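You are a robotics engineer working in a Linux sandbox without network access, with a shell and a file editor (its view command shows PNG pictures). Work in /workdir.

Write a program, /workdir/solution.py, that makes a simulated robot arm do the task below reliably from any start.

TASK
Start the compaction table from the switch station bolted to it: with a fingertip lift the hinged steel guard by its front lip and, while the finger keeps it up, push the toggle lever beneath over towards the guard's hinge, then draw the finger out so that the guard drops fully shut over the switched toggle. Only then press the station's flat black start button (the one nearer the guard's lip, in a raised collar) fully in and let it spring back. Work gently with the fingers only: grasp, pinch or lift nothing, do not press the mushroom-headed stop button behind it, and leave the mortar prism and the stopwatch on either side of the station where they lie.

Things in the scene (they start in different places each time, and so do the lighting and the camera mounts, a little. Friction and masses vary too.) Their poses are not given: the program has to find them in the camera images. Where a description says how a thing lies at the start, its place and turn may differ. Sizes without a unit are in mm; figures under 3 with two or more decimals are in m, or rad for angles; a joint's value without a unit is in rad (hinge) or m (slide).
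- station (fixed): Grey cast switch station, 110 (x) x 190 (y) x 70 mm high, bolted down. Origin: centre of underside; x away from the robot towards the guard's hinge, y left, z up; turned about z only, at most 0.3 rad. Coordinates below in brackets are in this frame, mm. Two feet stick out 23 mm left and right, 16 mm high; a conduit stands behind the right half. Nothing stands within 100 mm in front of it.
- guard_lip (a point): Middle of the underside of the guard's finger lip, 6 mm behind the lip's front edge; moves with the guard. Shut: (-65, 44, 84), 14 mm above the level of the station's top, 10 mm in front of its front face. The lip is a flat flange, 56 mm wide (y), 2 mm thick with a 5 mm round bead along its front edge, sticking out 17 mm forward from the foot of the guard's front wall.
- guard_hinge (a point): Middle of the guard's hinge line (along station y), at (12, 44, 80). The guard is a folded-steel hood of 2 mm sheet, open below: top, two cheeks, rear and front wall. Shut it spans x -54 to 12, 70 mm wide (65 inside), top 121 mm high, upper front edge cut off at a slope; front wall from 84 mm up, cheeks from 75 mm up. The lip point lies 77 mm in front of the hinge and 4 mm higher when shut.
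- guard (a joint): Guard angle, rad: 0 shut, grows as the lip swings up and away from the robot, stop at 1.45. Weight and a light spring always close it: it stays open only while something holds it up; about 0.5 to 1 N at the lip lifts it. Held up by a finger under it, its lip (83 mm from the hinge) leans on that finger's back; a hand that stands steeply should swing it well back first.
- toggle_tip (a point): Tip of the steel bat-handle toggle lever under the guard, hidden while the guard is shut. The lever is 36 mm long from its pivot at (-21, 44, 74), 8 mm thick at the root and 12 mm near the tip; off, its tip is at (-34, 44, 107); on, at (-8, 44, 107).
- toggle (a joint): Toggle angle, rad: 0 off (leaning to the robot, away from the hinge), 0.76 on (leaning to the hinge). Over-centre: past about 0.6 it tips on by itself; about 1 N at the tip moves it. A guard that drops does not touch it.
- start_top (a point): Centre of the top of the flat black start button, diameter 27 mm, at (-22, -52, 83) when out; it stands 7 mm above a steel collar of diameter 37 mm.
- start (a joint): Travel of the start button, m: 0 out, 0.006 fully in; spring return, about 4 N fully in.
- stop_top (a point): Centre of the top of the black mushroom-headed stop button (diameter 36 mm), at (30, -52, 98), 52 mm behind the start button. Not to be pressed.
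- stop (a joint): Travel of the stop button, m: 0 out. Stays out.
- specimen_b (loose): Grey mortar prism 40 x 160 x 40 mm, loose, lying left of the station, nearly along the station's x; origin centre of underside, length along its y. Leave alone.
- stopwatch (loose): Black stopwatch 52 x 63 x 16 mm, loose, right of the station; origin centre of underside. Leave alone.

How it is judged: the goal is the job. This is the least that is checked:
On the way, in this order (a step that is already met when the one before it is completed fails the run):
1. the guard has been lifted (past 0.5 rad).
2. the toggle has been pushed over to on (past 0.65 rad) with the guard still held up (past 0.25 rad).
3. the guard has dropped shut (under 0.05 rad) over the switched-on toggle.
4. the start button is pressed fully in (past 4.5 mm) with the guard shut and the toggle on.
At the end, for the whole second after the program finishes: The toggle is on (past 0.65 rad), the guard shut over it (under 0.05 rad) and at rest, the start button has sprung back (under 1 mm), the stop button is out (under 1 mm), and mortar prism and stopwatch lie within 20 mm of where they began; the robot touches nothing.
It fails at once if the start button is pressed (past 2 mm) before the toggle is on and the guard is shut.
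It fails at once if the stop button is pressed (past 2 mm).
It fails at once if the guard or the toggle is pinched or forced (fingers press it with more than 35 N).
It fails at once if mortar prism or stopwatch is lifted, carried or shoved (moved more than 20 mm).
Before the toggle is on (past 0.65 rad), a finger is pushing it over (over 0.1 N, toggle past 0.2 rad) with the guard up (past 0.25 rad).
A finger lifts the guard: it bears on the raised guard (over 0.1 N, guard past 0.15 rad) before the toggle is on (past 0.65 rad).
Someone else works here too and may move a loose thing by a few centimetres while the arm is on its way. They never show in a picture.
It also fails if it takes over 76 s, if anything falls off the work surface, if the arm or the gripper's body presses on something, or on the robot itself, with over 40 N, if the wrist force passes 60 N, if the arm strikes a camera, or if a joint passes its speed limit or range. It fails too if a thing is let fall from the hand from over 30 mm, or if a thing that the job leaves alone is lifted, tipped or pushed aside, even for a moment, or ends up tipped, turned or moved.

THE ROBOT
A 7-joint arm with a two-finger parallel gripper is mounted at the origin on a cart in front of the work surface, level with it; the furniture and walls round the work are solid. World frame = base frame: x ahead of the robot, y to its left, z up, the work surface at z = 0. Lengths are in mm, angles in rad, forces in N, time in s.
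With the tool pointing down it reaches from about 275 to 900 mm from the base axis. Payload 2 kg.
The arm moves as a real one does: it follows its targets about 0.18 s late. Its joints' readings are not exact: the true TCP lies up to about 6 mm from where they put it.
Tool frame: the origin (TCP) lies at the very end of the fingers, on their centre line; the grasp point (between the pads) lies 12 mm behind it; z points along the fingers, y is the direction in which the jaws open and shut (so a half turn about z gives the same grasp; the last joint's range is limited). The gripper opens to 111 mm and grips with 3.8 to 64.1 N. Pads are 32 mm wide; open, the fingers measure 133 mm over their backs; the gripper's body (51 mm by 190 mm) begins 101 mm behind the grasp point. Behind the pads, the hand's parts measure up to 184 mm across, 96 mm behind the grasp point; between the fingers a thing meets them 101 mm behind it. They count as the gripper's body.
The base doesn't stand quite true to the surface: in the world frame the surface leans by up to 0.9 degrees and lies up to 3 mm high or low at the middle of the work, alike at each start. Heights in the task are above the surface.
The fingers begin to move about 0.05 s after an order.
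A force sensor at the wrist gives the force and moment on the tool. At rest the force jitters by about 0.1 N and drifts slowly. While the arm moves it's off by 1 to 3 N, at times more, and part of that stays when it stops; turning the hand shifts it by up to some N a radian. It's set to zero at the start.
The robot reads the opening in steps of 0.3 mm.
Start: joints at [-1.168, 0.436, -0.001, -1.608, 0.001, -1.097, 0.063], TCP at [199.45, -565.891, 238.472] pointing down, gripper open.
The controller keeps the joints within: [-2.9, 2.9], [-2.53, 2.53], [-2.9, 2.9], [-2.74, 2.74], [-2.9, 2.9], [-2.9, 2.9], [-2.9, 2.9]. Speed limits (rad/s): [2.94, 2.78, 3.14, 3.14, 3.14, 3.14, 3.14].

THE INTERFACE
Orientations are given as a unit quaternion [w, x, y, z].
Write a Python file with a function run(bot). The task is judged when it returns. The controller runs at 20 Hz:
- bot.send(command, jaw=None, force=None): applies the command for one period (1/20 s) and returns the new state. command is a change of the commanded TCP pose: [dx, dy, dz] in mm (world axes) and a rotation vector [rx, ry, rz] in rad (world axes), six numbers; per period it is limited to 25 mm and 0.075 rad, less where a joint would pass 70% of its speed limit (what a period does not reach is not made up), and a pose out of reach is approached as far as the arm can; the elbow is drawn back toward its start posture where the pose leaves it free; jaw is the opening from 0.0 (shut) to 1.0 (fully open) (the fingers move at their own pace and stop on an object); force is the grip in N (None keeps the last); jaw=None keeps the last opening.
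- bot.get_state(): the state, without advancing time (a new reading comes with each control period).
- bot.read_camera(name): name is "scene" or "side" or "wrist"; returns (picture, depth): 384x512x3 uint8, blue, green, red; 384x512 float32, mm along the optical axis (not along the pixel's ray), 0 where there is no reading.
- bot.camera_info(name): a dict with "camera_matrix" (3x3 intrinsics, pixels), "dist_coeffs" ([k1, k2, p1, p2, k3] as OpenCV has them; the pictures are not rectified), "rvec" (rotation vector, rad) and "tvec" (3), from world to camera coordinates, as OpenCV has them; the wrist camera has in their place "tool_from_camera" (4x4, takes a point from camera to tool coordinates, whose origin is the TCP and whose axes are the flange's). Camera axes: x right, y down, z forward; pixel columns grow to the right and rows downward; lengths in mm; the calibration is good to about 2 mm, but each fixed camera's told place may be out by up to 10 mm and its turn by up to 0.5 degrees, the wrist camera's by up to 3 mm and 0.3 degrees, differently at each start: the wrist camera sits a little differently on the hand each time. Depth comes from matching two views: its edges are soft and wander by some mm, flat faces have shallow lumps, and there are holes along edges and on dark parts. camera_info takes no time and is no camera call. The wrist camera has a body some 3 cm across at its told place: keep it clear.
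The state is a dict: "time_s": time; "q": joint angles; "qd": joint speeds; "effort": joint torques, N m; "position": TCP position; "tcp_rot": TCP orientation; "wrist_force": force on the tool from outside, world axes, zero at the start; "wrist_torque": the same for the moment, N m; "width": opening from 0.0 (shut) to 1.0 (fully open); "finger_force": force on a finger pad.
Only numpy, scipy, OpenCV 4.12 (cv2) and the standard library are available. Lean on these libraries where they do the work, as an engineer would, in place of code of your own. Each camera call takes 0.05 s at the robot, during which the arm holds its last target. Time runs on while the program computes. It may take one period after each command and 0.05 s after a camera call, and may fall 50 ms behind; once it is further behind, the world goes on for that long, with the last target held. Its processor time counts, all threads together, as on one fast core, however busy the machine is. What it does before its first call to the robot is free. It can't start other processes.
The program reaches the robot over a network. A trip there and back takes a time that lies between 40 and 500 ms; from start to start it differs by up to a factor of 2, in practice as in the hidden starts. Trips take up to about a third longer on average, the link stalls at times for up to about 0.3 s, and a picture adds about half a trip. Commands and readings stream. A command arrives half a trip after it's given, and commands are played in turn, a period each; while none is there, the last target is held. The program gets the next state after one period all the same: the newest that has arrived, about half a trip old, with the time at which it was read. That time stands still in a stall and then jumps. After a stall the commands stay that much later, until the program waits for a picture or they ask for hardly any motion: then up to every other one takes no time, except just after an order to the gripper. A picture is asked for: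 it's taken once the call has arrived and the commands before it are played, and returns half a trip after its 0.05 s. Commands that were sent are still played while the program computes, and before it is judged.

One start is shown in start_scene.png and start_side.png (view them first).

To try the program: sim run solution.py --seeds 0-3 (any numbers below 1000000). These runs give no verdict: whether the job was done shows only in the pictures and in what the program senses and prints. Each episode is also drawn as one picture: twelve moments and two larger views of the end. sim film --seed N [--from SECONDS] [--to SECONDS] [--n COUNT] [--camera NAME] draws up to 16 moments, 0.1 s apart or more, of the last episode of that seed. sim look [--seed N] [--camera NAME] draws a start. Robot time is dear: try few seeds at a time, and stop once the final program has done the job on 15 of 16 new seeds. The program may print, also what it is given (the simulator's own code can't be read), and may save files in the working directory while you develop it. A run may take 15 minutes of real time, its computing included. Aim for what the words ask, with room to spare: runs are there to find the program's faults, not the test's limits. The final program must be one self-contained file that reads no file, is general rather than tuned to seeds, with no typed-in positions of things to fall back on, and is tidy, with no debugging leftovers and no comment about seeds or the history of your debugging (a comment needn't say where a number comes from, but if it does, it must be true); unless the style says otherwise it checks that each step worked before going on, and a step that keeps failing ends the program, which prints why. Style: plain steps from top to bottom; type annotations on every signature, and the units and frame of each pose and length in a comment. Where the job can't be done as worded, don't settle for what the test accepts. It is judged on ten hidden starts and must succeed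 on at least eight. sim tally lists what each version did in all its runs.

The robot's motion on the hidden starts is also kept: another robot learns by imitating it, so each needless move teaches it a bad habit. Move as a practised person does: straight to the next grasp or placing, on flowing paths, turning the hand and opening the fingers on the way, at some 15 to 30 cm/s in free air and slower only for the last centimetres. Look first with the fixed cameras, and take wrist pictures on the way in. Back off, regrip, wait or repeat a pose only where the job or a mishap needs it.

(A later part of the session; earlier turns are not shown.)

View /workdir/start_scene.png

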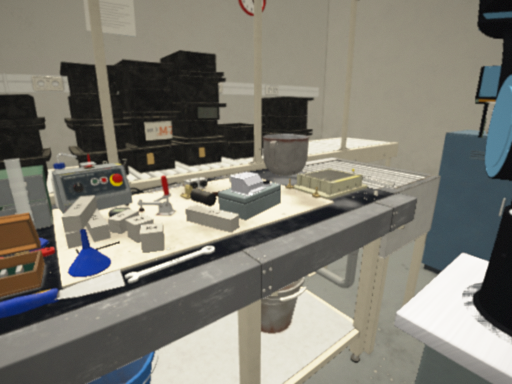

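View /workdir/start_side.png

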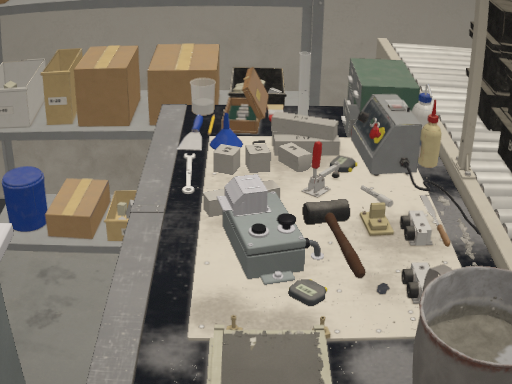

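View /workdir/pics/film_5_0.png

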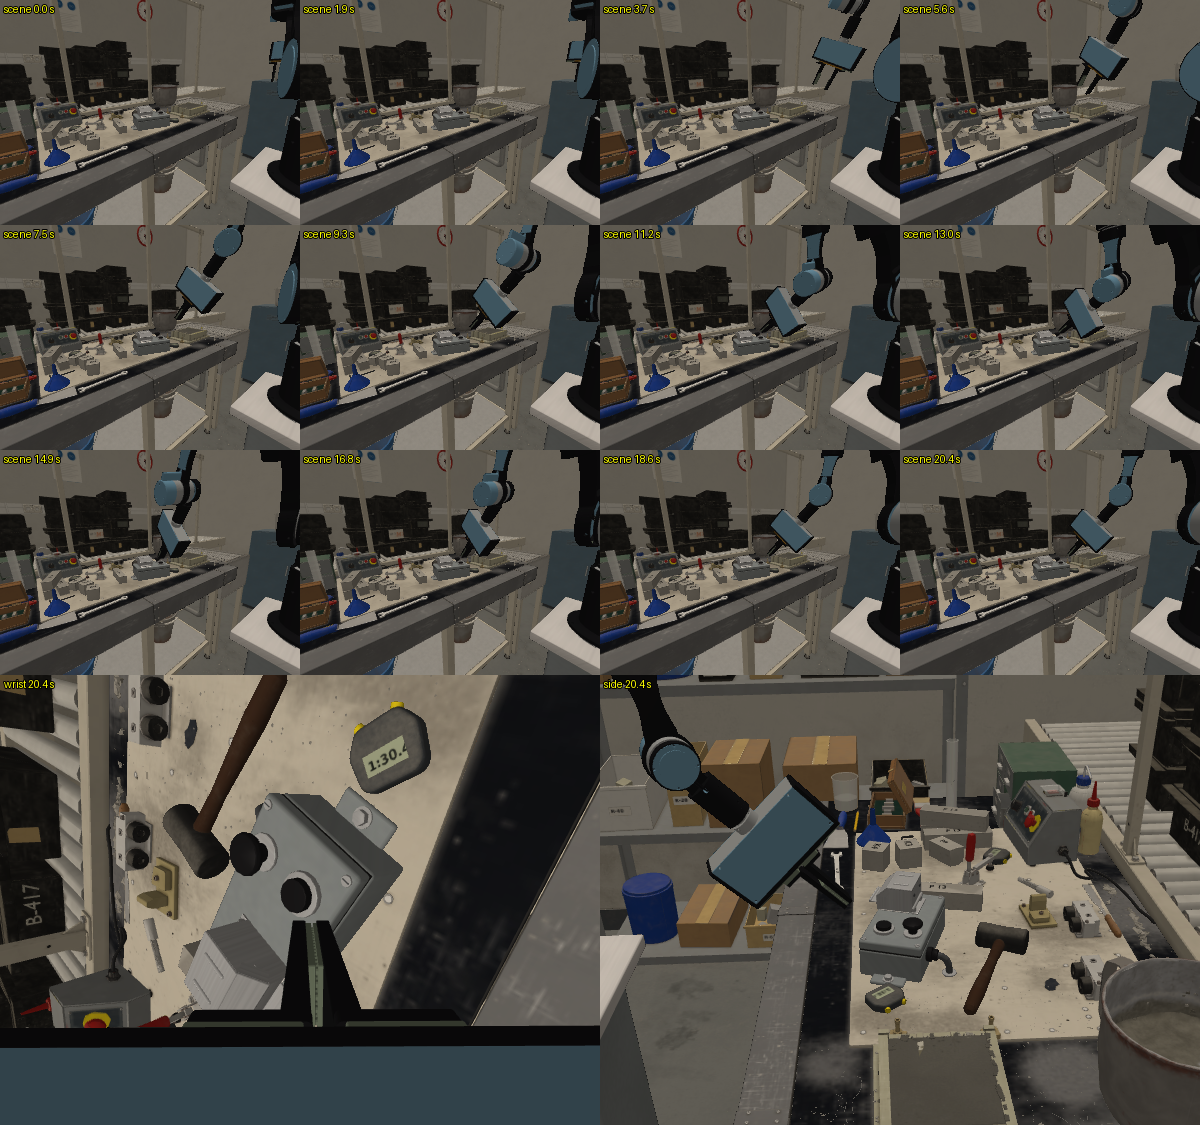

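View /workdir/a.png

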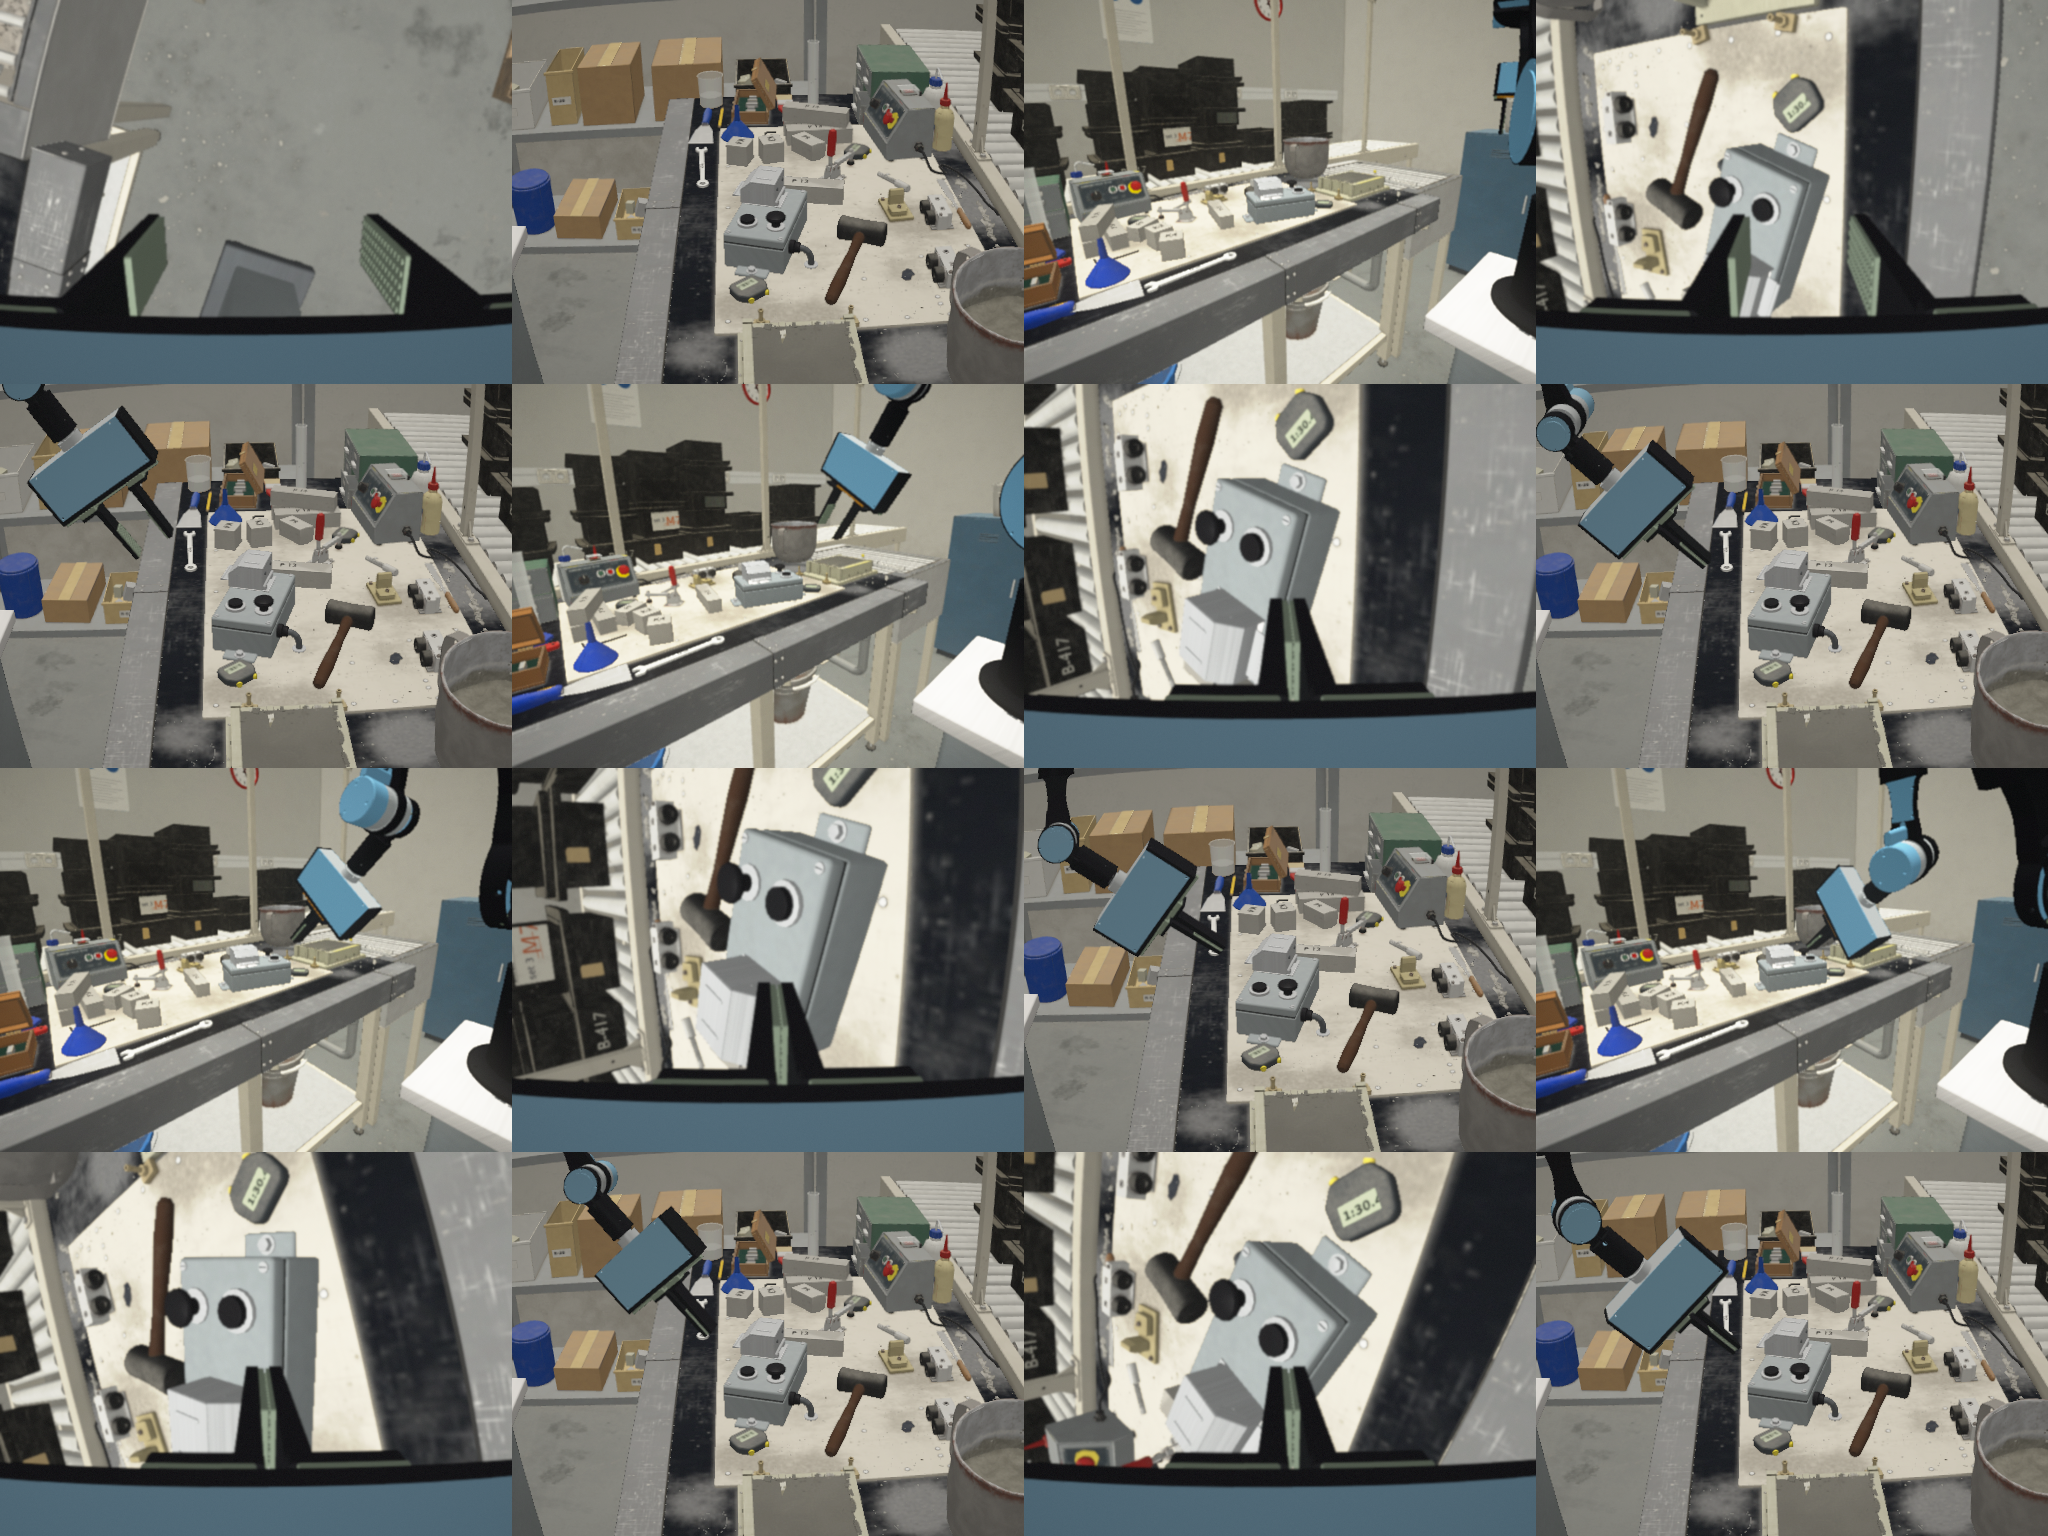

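```bash
cd /workdir; cat > kin.py <<'E'
import pickle,numpy as np,cv2
from scipy.spatial.transform import Rotation as Ro
from scipy.optimize import least_squares
log,pics=pickle.load(open('data/q0.pkl','rb'))
Q=np.array([s['q'] for s,_ in log]);P=np.array([s['position'] for s,_ in log]);R=Ro.from_quat([s['tcp_rot'] for s,_ in log],scalar_first=True)
import itertools
best=[]
for sg in itertools.product([1,-1],repeat=3):
  for off in range(4):
    ax=[(0,0,1),(0,1,0),(0,0,sg[0]),(0,-1,0),(0,0,sg[1]),(0,-1,0),(0,0,sg[2])]
    A=Ro.identity(len(Q));Rs=[]
    for j in range(7): A=A*Ro.from_rotvec(np.outer(Q[:,j],ax[j])); Rs.append(A.as_matrix())
    e=((A*Ro.from_euler('z',off*np.pi/2)).inv()*R).magnitude().max()
    best.append((e,sg,off,Rs))
e,sg,off,Rs=min(best,key=lambda b:b[0]);print(e,sg,off)
cols=[np.tile([0,0,1.],(len(Q),1))];nm=['d1']
for j,k in [(0,0),(1,0),(2,0),(2,1),(2,2),(3,0),(4,0),(4,1),(4,2),(5,0),(6,0),(6,1),(6,2),(0,1)]: cols.append(Rs[j][:,:,k]);nm.append((j,k))
M=np.stack([c.ravel() for c in cols],1);x=np.linalg.lstsq(M,P.ravel(),rcond=None)[0]
print(list(zip(nm,x.round(2))),abs(M@x-P.ravel()).max())
for (s,c) in log[::4]: print(round(s['time_s'],2),s['q'].round(2),s['position'].round(1),c.round(1),s['wrist_force'].round(1),round(s['width'],2))
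ims=[p[2] for p in pics if p[1]=='wrist']
o=[]
for im,d in [ims[0],ims[2]]:
    g=(255*(im/255.)**0.45).astype(np.uint8)
    z=cv2.applyColorMap(np.clip((d-100)*1.5,0,255).astype(np.uint8),cv2.COLORMAP_TURBO);z[d==0]=0
    o.append(np.hstack([g,z]))
cv2.imwrite('a.png',cv2.resize(np.vstack(o),None,fx=2,fy=2))
o=[cv2.resize((255*(pics[i][2][0][y:y+180,x:x+240]/255.)**0.5).astype(np.uint8),None,fx=4,fy=4,interpolation=cv2.INTER_CUBIC) for i,x,y in [(4,0,20),(7,20,40)]]
cv2.imwrite('b.png',np.hstack(o))
E
python3 kin.py
```

View /workdir/a.png

View /workdir/b.png

```text
8.868764227826485e-16 (1, 1, 1) 2
[('d1', np.float64(307.58)), ((0, 0), np.float64(0.0)), ((1, 0), np.float64(-0.0)), ((2, 0), np.float64(-0.0)), ((2, 1), np.float64(-78.04)), ((2, 2), np.float64(528.19)), ((3, 0), np.float64(0.0)), ((4, 0), np.float64(-0.0)), ((4, 1), np.float64(-50.04)), ((4, 2), np.float64(422.21)), ((5, 0), np.float64(0.0)), ((6, 0), np.float64(0.0)), ((6, 1), np.float64(0.0)), ((6, 2), np.float64(355.25)), ((0, 1), np.float64(90.0))] 9.094947017729282e-13
1.18 [-1.17  0.44 -0.   -1.61  0.   -1.1   0.06] [ 199.3 -565.5  238.2] [ 199.5 -565.1  238.2] [ 0.  -0.1 -0.1] 1.0
1.38 [-1.17  0.44 -0.   -1.61  0.   -1.1   0.06] [ 199.3 -565.5  238.2] [ 203.4 -557.5  237.9] [ 0.1 -0.  -0. ] 1.0
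1.57 [-1.17  0.44 -0.   -1.61  0.   -1.1   0.06] [ 199.3 -565.1  238.3] [ 212.1 -540.7  237.3] [-0.4 -0.1  0.1] 0.7
1.77 [-1.16  0.43 -0.   -1.63  0.01 -1.09  0.07] [ 203.3 -557.6  237.9] [ 224.8 -516.   236.5] [-0.5  0.6 -0.6] 0.5
1.98 [-1.15  0.4  -0.   -1.66  0.03 -1.07  0.09] [ 212.3 -541.2  237.6] [ 241.  -484.6  235.5] [-0.1 -1.  -0. ] 0.5
2.17 [-1.12  0.37 -0.   -1.71  0.06 -1.05  0.11] [ 224.8 -517.   237. ] [ 260.  -447.6  234.2] [-1.3 -0.1  0.1] 0.5
2.38 [-1.09  0.33 -0.   -1.77  0.09 -1.01  0.14] [ 240.2 -486.3  236. ] [ 281.2 -406.4  232.9] [-1.2 -0.7 -0. ] 0.5
2.58 [-1.05  0.28  0.   -1.84  0.14 -0.98  0.18] [ 258.7 -450.1  234.9] [ 303.9 -362.2  231.4] [-0.8 -0.4  0.5] 0.5
2.77 [-1.01  0.23  0.01 -1.92  0.18 -0.93  0.22] [ 279.9 -409.4  233.6] [ 327.7 -316.1  229.9] [ 1.4  0.8 -2. ] 0.5
2.98 [-0.95  0.18  0.01 -1.99  0.23 -0.88  0.28] [ 302.6 -365.5  232.2] [ 351.7 -269.4  228.3] [ 0.7 -0.5  0.3] 0.5
3.17 [-0.88  0.12  0.03 -2.07  0.28 -0.81  0.35] [ 326.3 -319.8  230.8] [ 375.4 -223.3  226.8] [-0.3 -0.5 -1.1] 0.5
3.37 [-0.81  0.07  0.04 -2.14  0.33 -0.75  0.42] [ 349.4 -275.2  229.3] [ 398.2 -179.   225.3] [-0.1 -1.5 -0.1] 0.5
3.58 [-0.72  0.03  0.07 -2.21  0.37 -0.67  0.52] [ 374.1 -227.4  227.8] [ 419.4 -137.8  223.9] [ 0.8 -1.  -0. ] 0.5
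3.77 [-0.63 -0.01  0.1  -2.27  0.4  -0.58  0.64] [ 396.7 -183.2  226.3] [ 438.4 -100.9  222.7] [ 0.6 -0.9  1.1] 0.5
3.98 [-0.54 -0.04  0.14 -2.32  0.41 -0.48  0.78] [ 417.9 -141.8  224.9] [454.6 -69.5 221.6] [-0.3 -0.2 -0. ] 0.5
4.17 [-0.45 -0.05  0.19 -2.36  0.38 -0.39  0.94] [ 436.6 -104.8  223.5] [467.3 -44.7 220.8] [ 0.3 -1.5  0.6] 0.5
4.38 [-0.38 -0.06  0.24 -2.4   0.3  -0.3   1.14] [452.4 -73.3 222.2] [475.9 -28.  220.3] [-1.   1.4  0.2] 0.5
4.58 [-0.35 -0.06  0.31 -2.44  0.16 -0.22  1.37] [465.1 -48.2 221.2] [479.8 -20.3 220. ] [ 0.4  0.4 -0.4] 0.5
4.77 [-0.34 -0.06  0.38 -2.47  0.01 -0.17  1.59] [473.6 -30.8 220.7] [480. -20. 220.] [-0.5 -1.1  0.4] 0.5
4.97 [-0.35 -0.06  0.42 -2.49 -0.11 -0.14  1.75] [478.1 -21.9 220.6] [480. -20. 220.] [0.3 0.  0. ] 0.5
6.42 [-0.3  -0.05  0.37 -2.49 -0.18 -0.13  1.81] [480.1 -20.5 220.3] [480.1 -19.8 219.7] [ 0.2 -0.1  0.1] 0.5
6.62 [-0.3  -0.05  0.37 -2.49 -0.18 -0.13  1.81] [480.1 -20.4 220.2] [481.5 -15.6 214.1] [0.3 0.  0.3] 0.5
6.83 [-0.3  -0.05  0.37 -2.49 -0.21 -0.12  1.85] [481.7 -20.2 220.9] [484.3  -7.  202.7] [ 0.7 -0.5  0.7] 0.2
7.03 [-0.42 -0.06  0.51 -2.55 -0.41 -0.06  2.07] [483.3 -12.7 215.1] [488.   4. 188.] [ 0.2 -0.5  0.2] 0.0
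7.22 [-0.76 -0.12  0.9  -2.64 -0.47  0.03  2.21] [487.8  -5.7 214.2] [492.  16. 172.] [0.4 0.1 0.6] 0.0
7.42 [-1.08 -0.21  1.32 -2.7  -0.24  0.14  2.13] [491.9   2.4 207. ] [495.7  27.  157.3] [-0.6  0.5  1.1] 0.0
7.62 [-1.27 -0.25  1.66 -2.73  0.15  0.23  1.89] [495.3  10.8 192.2] [498.5  35.6 145.9] [-0.3 -0.2 -0.5] 0.0
7.83 [-1.4  -0.23  1.96 -2.74  0.56  0.33  1.61] [499.8  24.  177.9] [499.9  39.8 140.3] [ 0.6  0.7 -0.1] 0.0
8.03 [-1.59 -0.2   2.31 -2.74  0.85  0.44  1.45] [502.   33.9 166.2] [500.  40. 140.] [ 0.2  0.3 -0.4] 0.0
8.22 [-1.72 -0.22  2.52 -2.74  0.94  0.51  1.43] [502.1  34.1 160. ] [500.  40. 140.] [-0.1  0.1  0.8] 0.0
9.67 [-1.74 -0.22  2.56 -2.74  0.97  0.52  1.42] [501.   34.4 158.1] [500.1  40.1 139.9] [ 0.  -0.2  0.5] 0.0
9.88 [-1.74 -0.22  2.56 -2.74  0.97  0.52  1.42] [501.   34.4 158.1] [501.5  41.5 137. ] [ 0.1 -0.1  0.5] 0.0
10.07 [-1.75 -0.22  2.58 -2.74  0.97  0.53  1.42] [501.4  34.8 158.1] [504.3  44.3 131.4] [0.1 0.2 0.6] 0.0
10.27 [-1.82 -0.24  2.69 -2.74  1.    0.57  1.43] [503.   37.2 155.9] [508.  48. 124.] [-0.4 -0.3  0.3] 0.0
10.47 [-1.92 -0.28  2.86 -2.74  1.02  0.65  1.48] [506.2  38.7 151.2] [512.  52. 116.] [0.4 0.3 0.2] 0.0
10.68 [-1.94 -0.34  2.9  -2.74  0.99  0.72  1.56] [516.   42.6 149.1] [515.7  55.7 108.6] [ 0.6 -0.7  1.8] 0.0
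10.88 [-1.93 -0.42  2.9  -2.74  0.94  0.78  1.66] [527.5  48.6 147.1] [518.5  58.5 103. ] [-0.3 -0.8  0.6] 0.0
11.07 [-1.92 -0.5   2.9  -2.74  0.9   0.84  1.75] [537.6  54.9 143.8] [519.9  59.9 100.1] [ 0.2 -0.  -0.3] 0.0
11.28 [-1.91 -0.57  2.9  -2.74  0.87  0.89  1.82] [545.   59.7 140.2] [520.  60. 100.] [-0.5 -0.   0.9] 0.0
11.47 [-1.91 -0.61  2.9  -2.74  0.86  0.92  1.86] [548.5  63.3 138.1] [520.  60. 100.] [ 0.3 -0.1 -0.6] 0.0
12.92 [-1.9  -0.61  2.9  -2.74  0.85  0.92  1.87] [549.3  65.1 138.1] [520.  60. 100.] [ 0.3 -0.1  0.4] 0.0
13.11 [-1.9  -0.61  2.9  -2.74  0.85  0.92  1.87] [549.3  65.1 138.1] [520.  60. 100.] [ 0.4 -0.   0.4] 0.0
13.32 [-1.9  -0.61  2.9  -2.74  0.85  0.92  1.87] [548.1  66.2 136.6] [520.  60. 100.] [ 0.5 -1.   0.6] 0.0
13.52 [-1.88 -0.6   2.88 -2.72  0.87  0.86  1.85] [545.2  73.5 132.2] [520.  60. 100.] [-0.4  0.9  0.5] 0.0
13.72 [-1.83 -0.57  2.8  -2.69  0.9   0.77  1.82] [545.9  72.6 133.3] [520.  60. 100.] [-0.1  0.2  0.2] 0.0
13.92 [-1.77 -0.55  2.69 -2.65  0.94  0.64  1.77] [546.1  72.7 133.5] [520.  60. 100.] [-0.4 -0.6  0.4] 0.0
14.12 [-1.71 -0.55  2.56 -2.6   0.99  0.51  1.72] [546.2  73.  133.6] [520.  60. 100.] [ 0.4 -0.2  0.8] 0.0
14.32 [-1.65 -0.57  2.44 -2.56  1.02  0.38  1.69] [546.2  73.6 133.4] [520.  60. 100.] [ 0.1 -0.1  0.7] 0.0
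14.52 [-1.61 -0.61  2.34 -2.53  1.02  0.28  1.69] [546.2  73.6 133.1] [520.  60. 100.] [0.6 0.1 0.8] 0.0
14.72 [-1.59 -0.64  2.29 -2.51  1.    0.23  1.73] [546.9  72.  134.1] [520.  60. 100.] [ 0.4 -0.6  0.2] 0.0
15.74 [-1.58 -0.66  2.26 -2.52  0.92  0.21  1.82] [548.9  66.2 137.5] [520.   59.9 100. ] [ 0.5 -0.3  0.4] 0.0
15.95 [-1.58 -0.66  2.26 -2.52  0.92  0.21  1.82] [548.9  66.1 137.5] [520.   57.4 100. ] [ 0.5 -0.2  0.4] 0.0
16.15 [-1.58 -0.66  2.26 -2.52  0.91  0.21  1.83] [548.8  65.6 137.7] [520.   52.3 100. ] [ 0.7 -0.2  0.2] 0.0
16.34 [-1.59 -0.64  2.28 -2.53  0.87  0.24  1.84] [548.8  63.9 137.4] [520.   45.1 100. ] [ 0.7 -0.4  0.5] 0.0
16.55 [-1.63 -0.59  2.33 -2.56  0.82  0.3   1.83] [548.8  58.2 137.4] [520.   36.7 100. ] [0.1 0.2 0.2] 0.0
16.74 [-1.7  -0.54  2.4  -2.59  0.75  0.36  1.82] [548.7  51.4 137.2] [520.   27.8 100. ] [0.4 0.5 0.4] 0.0
16.94 [-1.78 -0.48  2.48 -2.62  0.67  0.43  1.79] [548.7  43.2 137.2] [520.  19. 100.] [ 0.5 -0.7 -0.1] 0.0
17.15 [-1.9  -0.43  2.56 -2.65  0.56  0.48  1.76] [548.8  34.  137.3] [520.   11.1 100. ] [-0.1  0.9  1.5] 0.0
17.34 [-2.02 -0.39  2.64 -2.66  0.44  0.51  1.73] [548.9  25.6 137.6] [520.    4.9 100. ] [ 0.1 -0.4 -0.3] 0.0
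17.55 [-2.14 -0.36  2.71 -2.67  0.32  0.53  1.71] [548.9  17.1 137.9] [520.   1. 100.] [ 0.   0.9 -0.8] 0.0
17.74 [-2.24 -0.35  2.76 -2.67  0.21  0.54  1.71] [547.9   9.9 137.7] [520.   0. 100.] [-0.8 -0.2  0.3] 0.0
17.94 [-2.31 -0.34  2.79 -2.66  0.12  0.55  1.71] [547.8   5.2 137.9] [520.   0. 100.] [-0.   0.5  0.9] 0.0
18.15 [-2.33 -0.34  2.8  -2.66  0.09  0.55  1.71] [548.5   5.2 138.1] [520.   0. 100.] [-0.3  0.   0.2] 0.0
```

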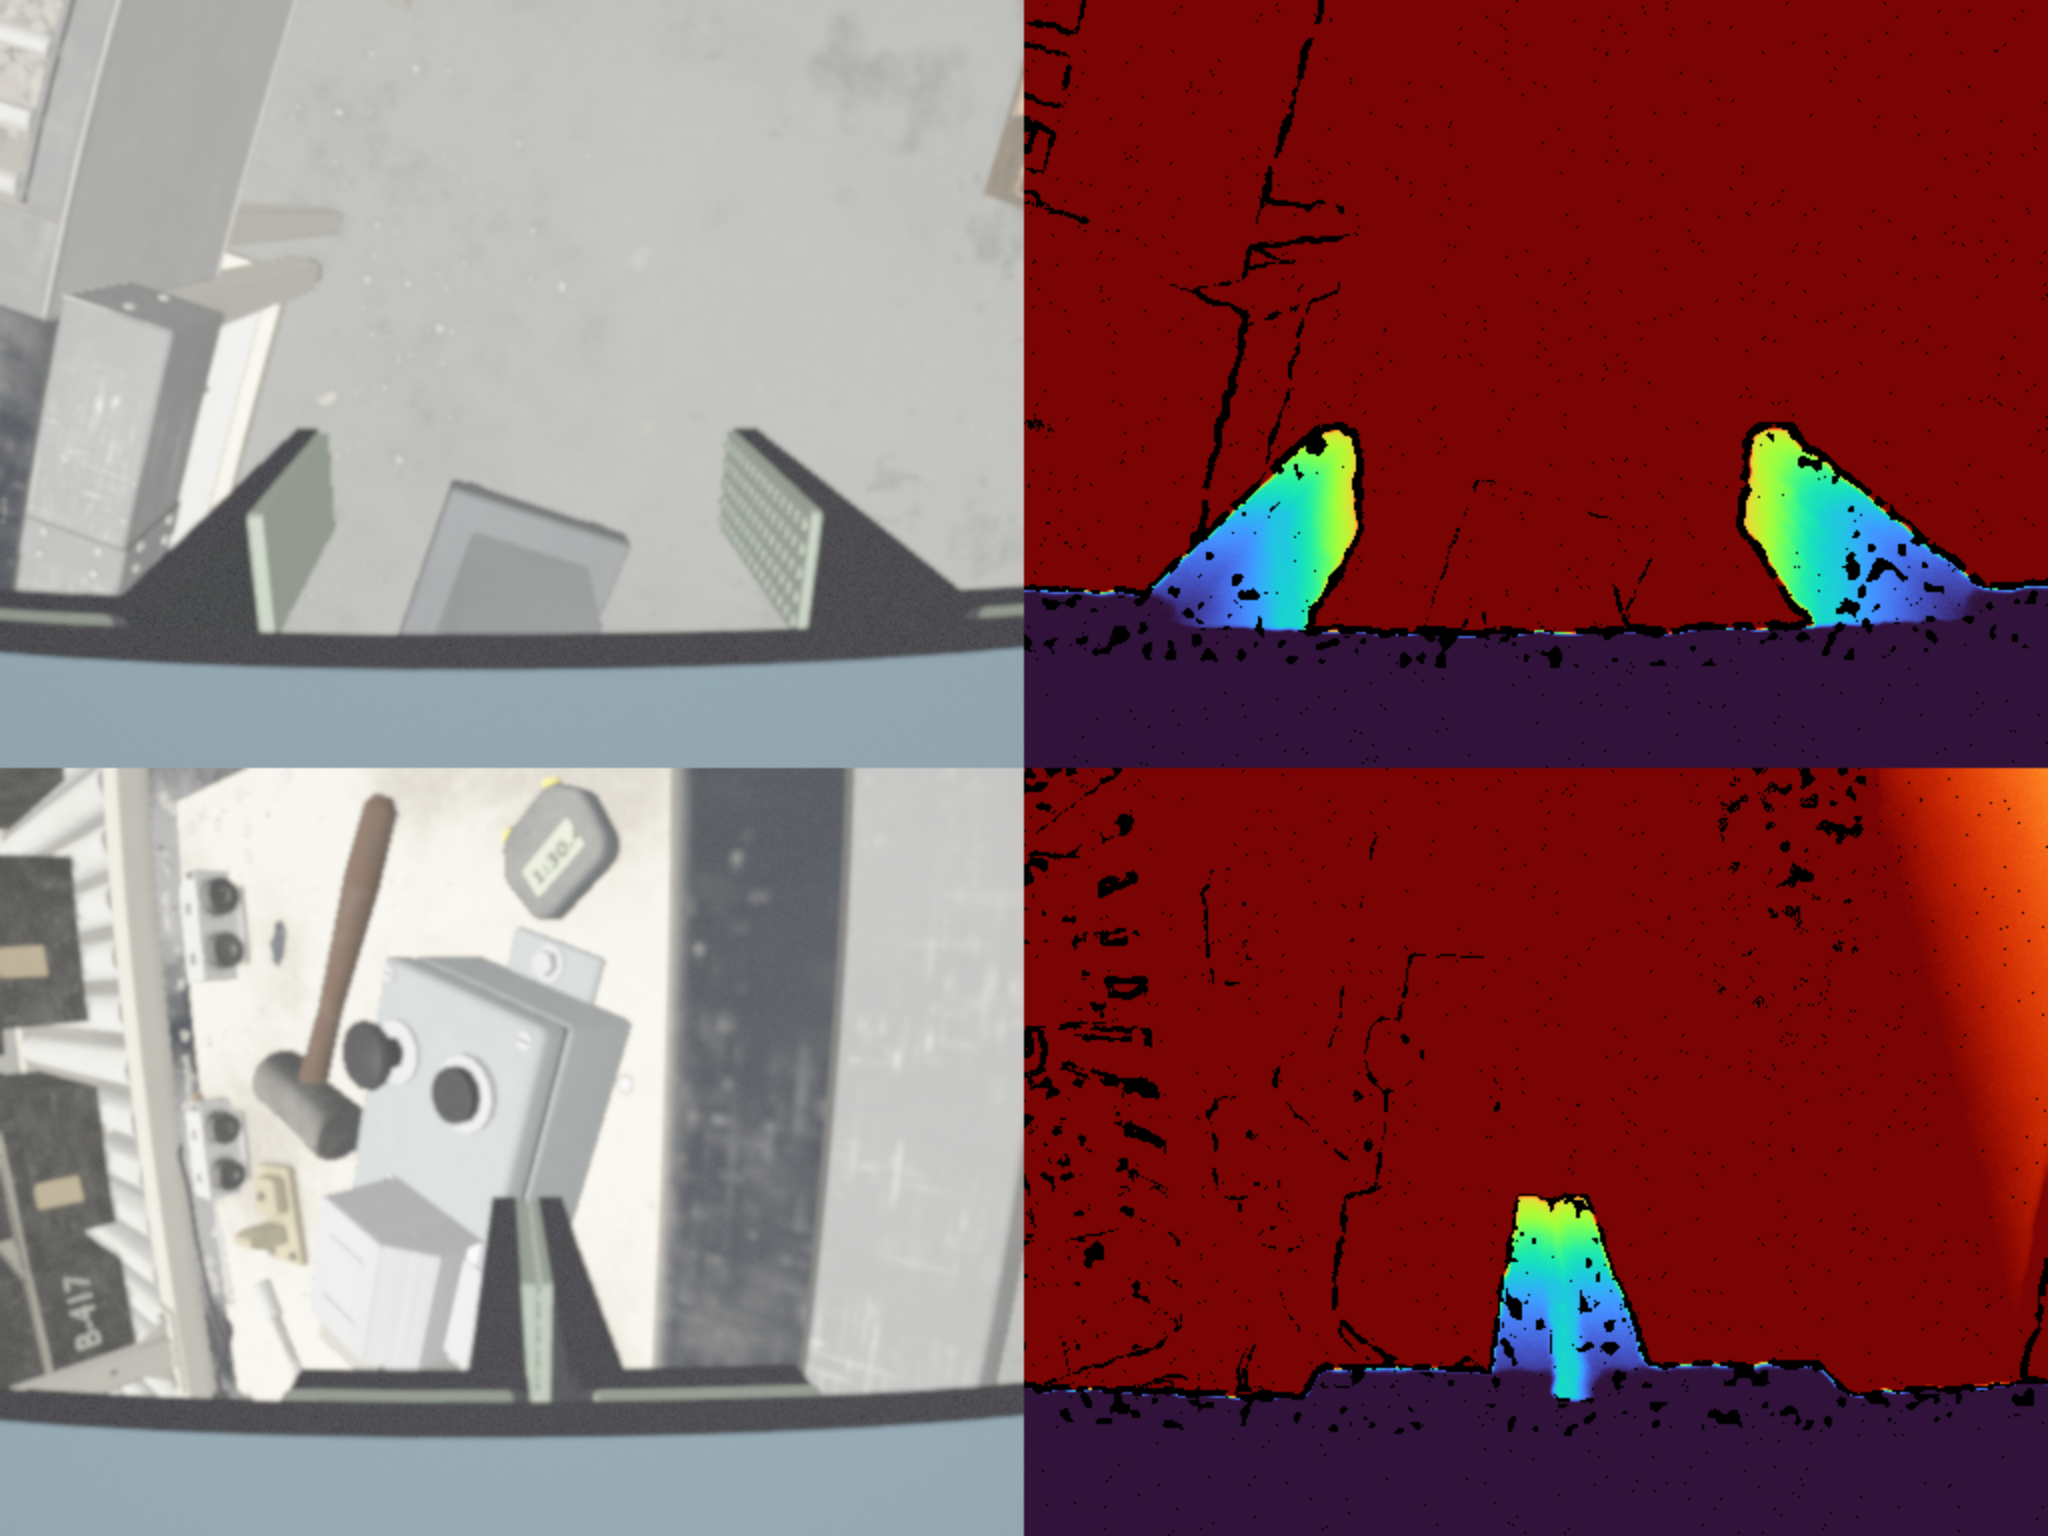

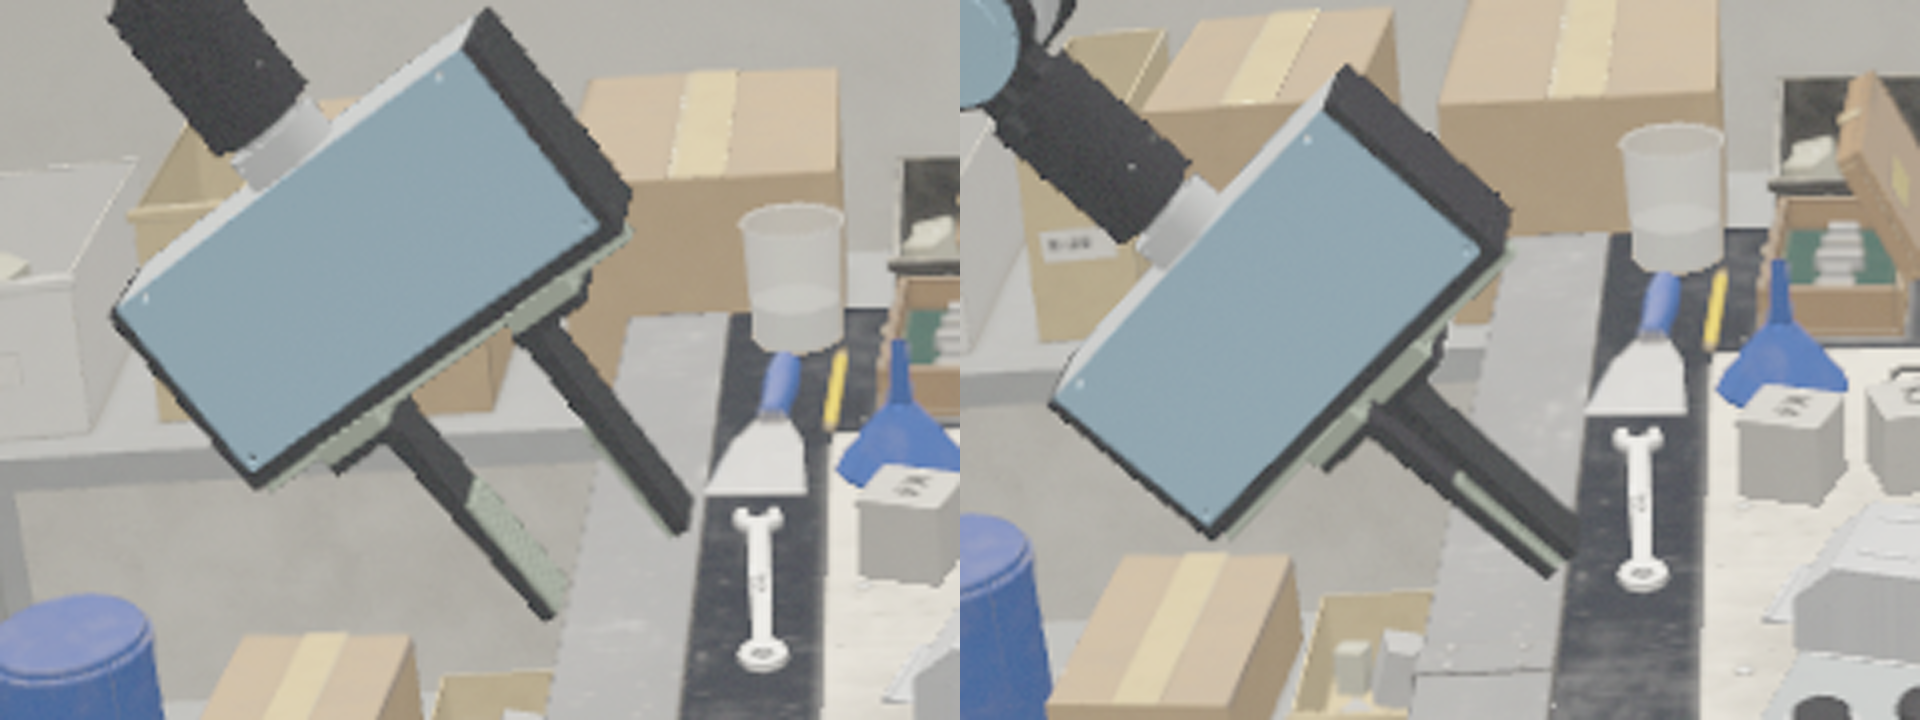

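```bash
cd /workdir; cat > arm.py <<'E'
import numpy as np
from scipy.spatial.transform import Rotation as Ro
AX=np.array([(0,0,1),(0,1,0),(0,0,1),(0,-1,0),(0,0,1),(0,-1,0),(0,0,1)],float)
OFF=np.array([(0,90,307.58),(0,0,0),(0,-78.04,528.19),(0,0,0),(0,-50.04,422.21),(0,0,0),(0,0,355.25)])
Q0=np.array([-1.168,0.436,-0.001,-1.608,0.001,-1.097,0.063])
def fk(q):
    R=np.eye(3);p=np.zeros(3);A=[];O=[]
    for j in range(7):
        A.append(R@AX[j]);O.append(p.copy())
        R=R@Ro.from_rotvec(AX[j]*q[j]).as_matrix();p=p+R@OFF[j]
    J=np.array([np.r_[np.cross(a,p-o)/1000,a] for a,o in zip(A,O)]).T
    return p,Ro.from_matrix(R@np.diag([-1,-1,1])),J
def follow(poses,q,k=0.02,W=np.ones(7)):
    out=[]
    for p,R in poses:
        J=fk(q)[2];n=np.linalg.svd(J)[2][-1]
        q=q+k*n*(n@(W*(Q0-q)))
        for i in range(4):
            pp,RR,J=fk(q);e=np.r_[(p-pp)/1000,(R*RR.inv()).as_rotvec()]
            q=q+J.T@np.linalg.solve(J@J.T+1e-4*np.eye(6),e)
        out.append(q)
    return np.array(out)
if __name__=='__main__':
    import pickle
    np.set_printoptions(suppress=True,precision=2)
    log,pics=pickle.load(open('data/q0.pkl','rb'))
    L=[s for s,_ in log[:80]]
    poses=[(s['position'],Ro.from_quat(s['tcp_rot'],scalar_first=True)) for s in L]
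    for nm,W in [('all',np.ones(7)),('q3',np.eye(7)[2]),('134',np.array([0,1,1,1,0,0,0]))]:
      for k in [0,0.02,0.05,0.1,0.2]:
        q=follow(poses,L[0]['q'],k,W);print(nm,k,abs(q-[s['q'] for s in L]).max().round(3),q[-1],L[-1]['q'])
E
python3 arm.py
cat > fing.py <<'E'
import pickle,cv2,numpy as np,glob
np.set_printoptions(suppress=True,precision=1)
def cloud(dep,i):
    v,u=np.mgrid[:384,:512]
    n=cv2.undistortPointsIter(np.stack([u,v],-1).reshape(-1,1,2).astype(float),i['camera_matrix'],i['dist_coeffs'],None,None,(3,30,1e-6)).reshape(-1,2)
    P=np.c_[n,np.ones(len(n))]*dep.reshape(-1,1);T=i['tool_from_camera']
    return (P@T[:3,:3].T+T[:3,3])[dep.ravel()>0]
log,pics=pickle.load(open('data/q0.pkl','rb'))
W=[p for p in pics if p[1]=='wrist']
out=[]
for w in W[:3]:
    P=cloud(w[2][1],w[3]);P=P[(P[:,2]<15)&(P[:,2]>-125)&(abs(P[:,1])<90)&(abs(P[:,0])<45)]
    im=np.zeros((560,1080,3),np.uint8)
    im[::40]=60;im[:,::40]=60
    im[((15-P[:,2])*4).astype(int),((P[:,1]+90)*4).astype(int)]=255
    im[((15-P[:,2])*4).astype(int),((P[:,0]+45)*4+720).astype(int)]=(0,255,255)
    out.append(im)
cv2.imwrite('a.png',np.vstack(out))
o=[]
for f in sorted(glob.glob('data/p*.pkl')):
    d=pickle.load(open(f,'rb'));o.append(cv2.resize(d['wrist'][0][195:295,110:420],None,fx=4,fy=4,interpolation=cv2.INTER_CUBIC))
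cv2.imwrite('b.png',np.vstack(o))
E
python3 fing.py
```

View /workdir/a.png

View /workdir/b.png

```text
all 0 0.305 [-0.63 -0.12  0.72 -2.51  0.13 -0.15  1.55] [-0.35 -0.06  0.42 -2.5  -0.14 -0.13  1.78]
all 0.02 0.375 [-0.7  -0.13  0.79 -2.51  0.22 -0.15  1.47] [-0.35 -0.06  0.42 -2.5  -0.14 -0.13  1.78]
all 0.05 0.458 [-0.77 -0.15  0.86 -2.51  0.32 -0.16  1.39] [-0.35 -0.06  0.42 -2.5  -0.14 -0.13  1.78]
all 0.1 0.558 [-0.84 -0.17  0.92 -2.51  0.42 -0.17  1.3 ] [-0.35 -0.06  0.42 -2.5  -0.14 -0.13  1.78]
all 0.2 0.658 [-0.91 -0.19  0.98 -2.51  0.52 -0.19  1.2 ] [-0.35 -0.06  0.42 -2.5  -0.14 -0.13  1.78]
q3 0 0.305 [-0.63 -0.12  0.72 -2.51  0.13 -0.15  1.55] [-0.35 -0.06  0.42 -2.5  -0.14 -0.13  1.78]
q3 0.02 0.21 [-0.54 -0.1   0.63 -2.51  0.03 -0.14  1.64] [-0.35 -0.06  0.42 -2.5  -0.14 -0.13  1.78]
q3 0.05 0.082 [-0.42 -0.07  0.49 -2.5  -0.09 -0.13  1.74] [-0.35 -0.06  0.42 -2.5  -0.14 -0.13  1.78]
q3 0.1 0.106 [-0.24 -0.04  0.31 -2.48 -0.2  -0.13  1.83] [-0.35 -0.06  0.42 -2.5  -0.14 -0.13  1.78]
q3 0.2 0.297 [-0.06 -0.01  0.12 -2.46 -0.25 -0.13  1.87] [-0.35 -0.06  0.42 -2.5  -0.14 -0.13  1.78]
134 0 0.305 [-0.63 -0.12  0.72 -2.51  0.13 -0.15  1.55] [-0.35 -0.06  0.42 -2.5  -0.14 -0.13  1.78]
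134 0.02 0.127 [-0.46 -0.08  0.54 -2.51 -0.05 -0.14  1.71] [-0.35 -0.06  0.42 -2.5  -0.14 -0.13  1.78]
134 0.05 0.128 [-0.22 -0.04  0.29 -2.48 -0.21 -0.13  1.84] [-0.35 -0.06  0.42 -2.5  -0.14 -0.13  1.78]
134 0.1 0.408 [ 0.05  0.01  0.01 -2.44 -0.25 -0.13  1.87] [-0.35 -0.06  0.42 -2.5  -0.14 -0.13  1.78]
134 0.2 0.603 [ 0.25  0.04 -0.19 -2.4  -0.2  -0.13  1.83] [-0.35 -0.06  0.42 -2.5  -0.14 -0.13  1.78]
```

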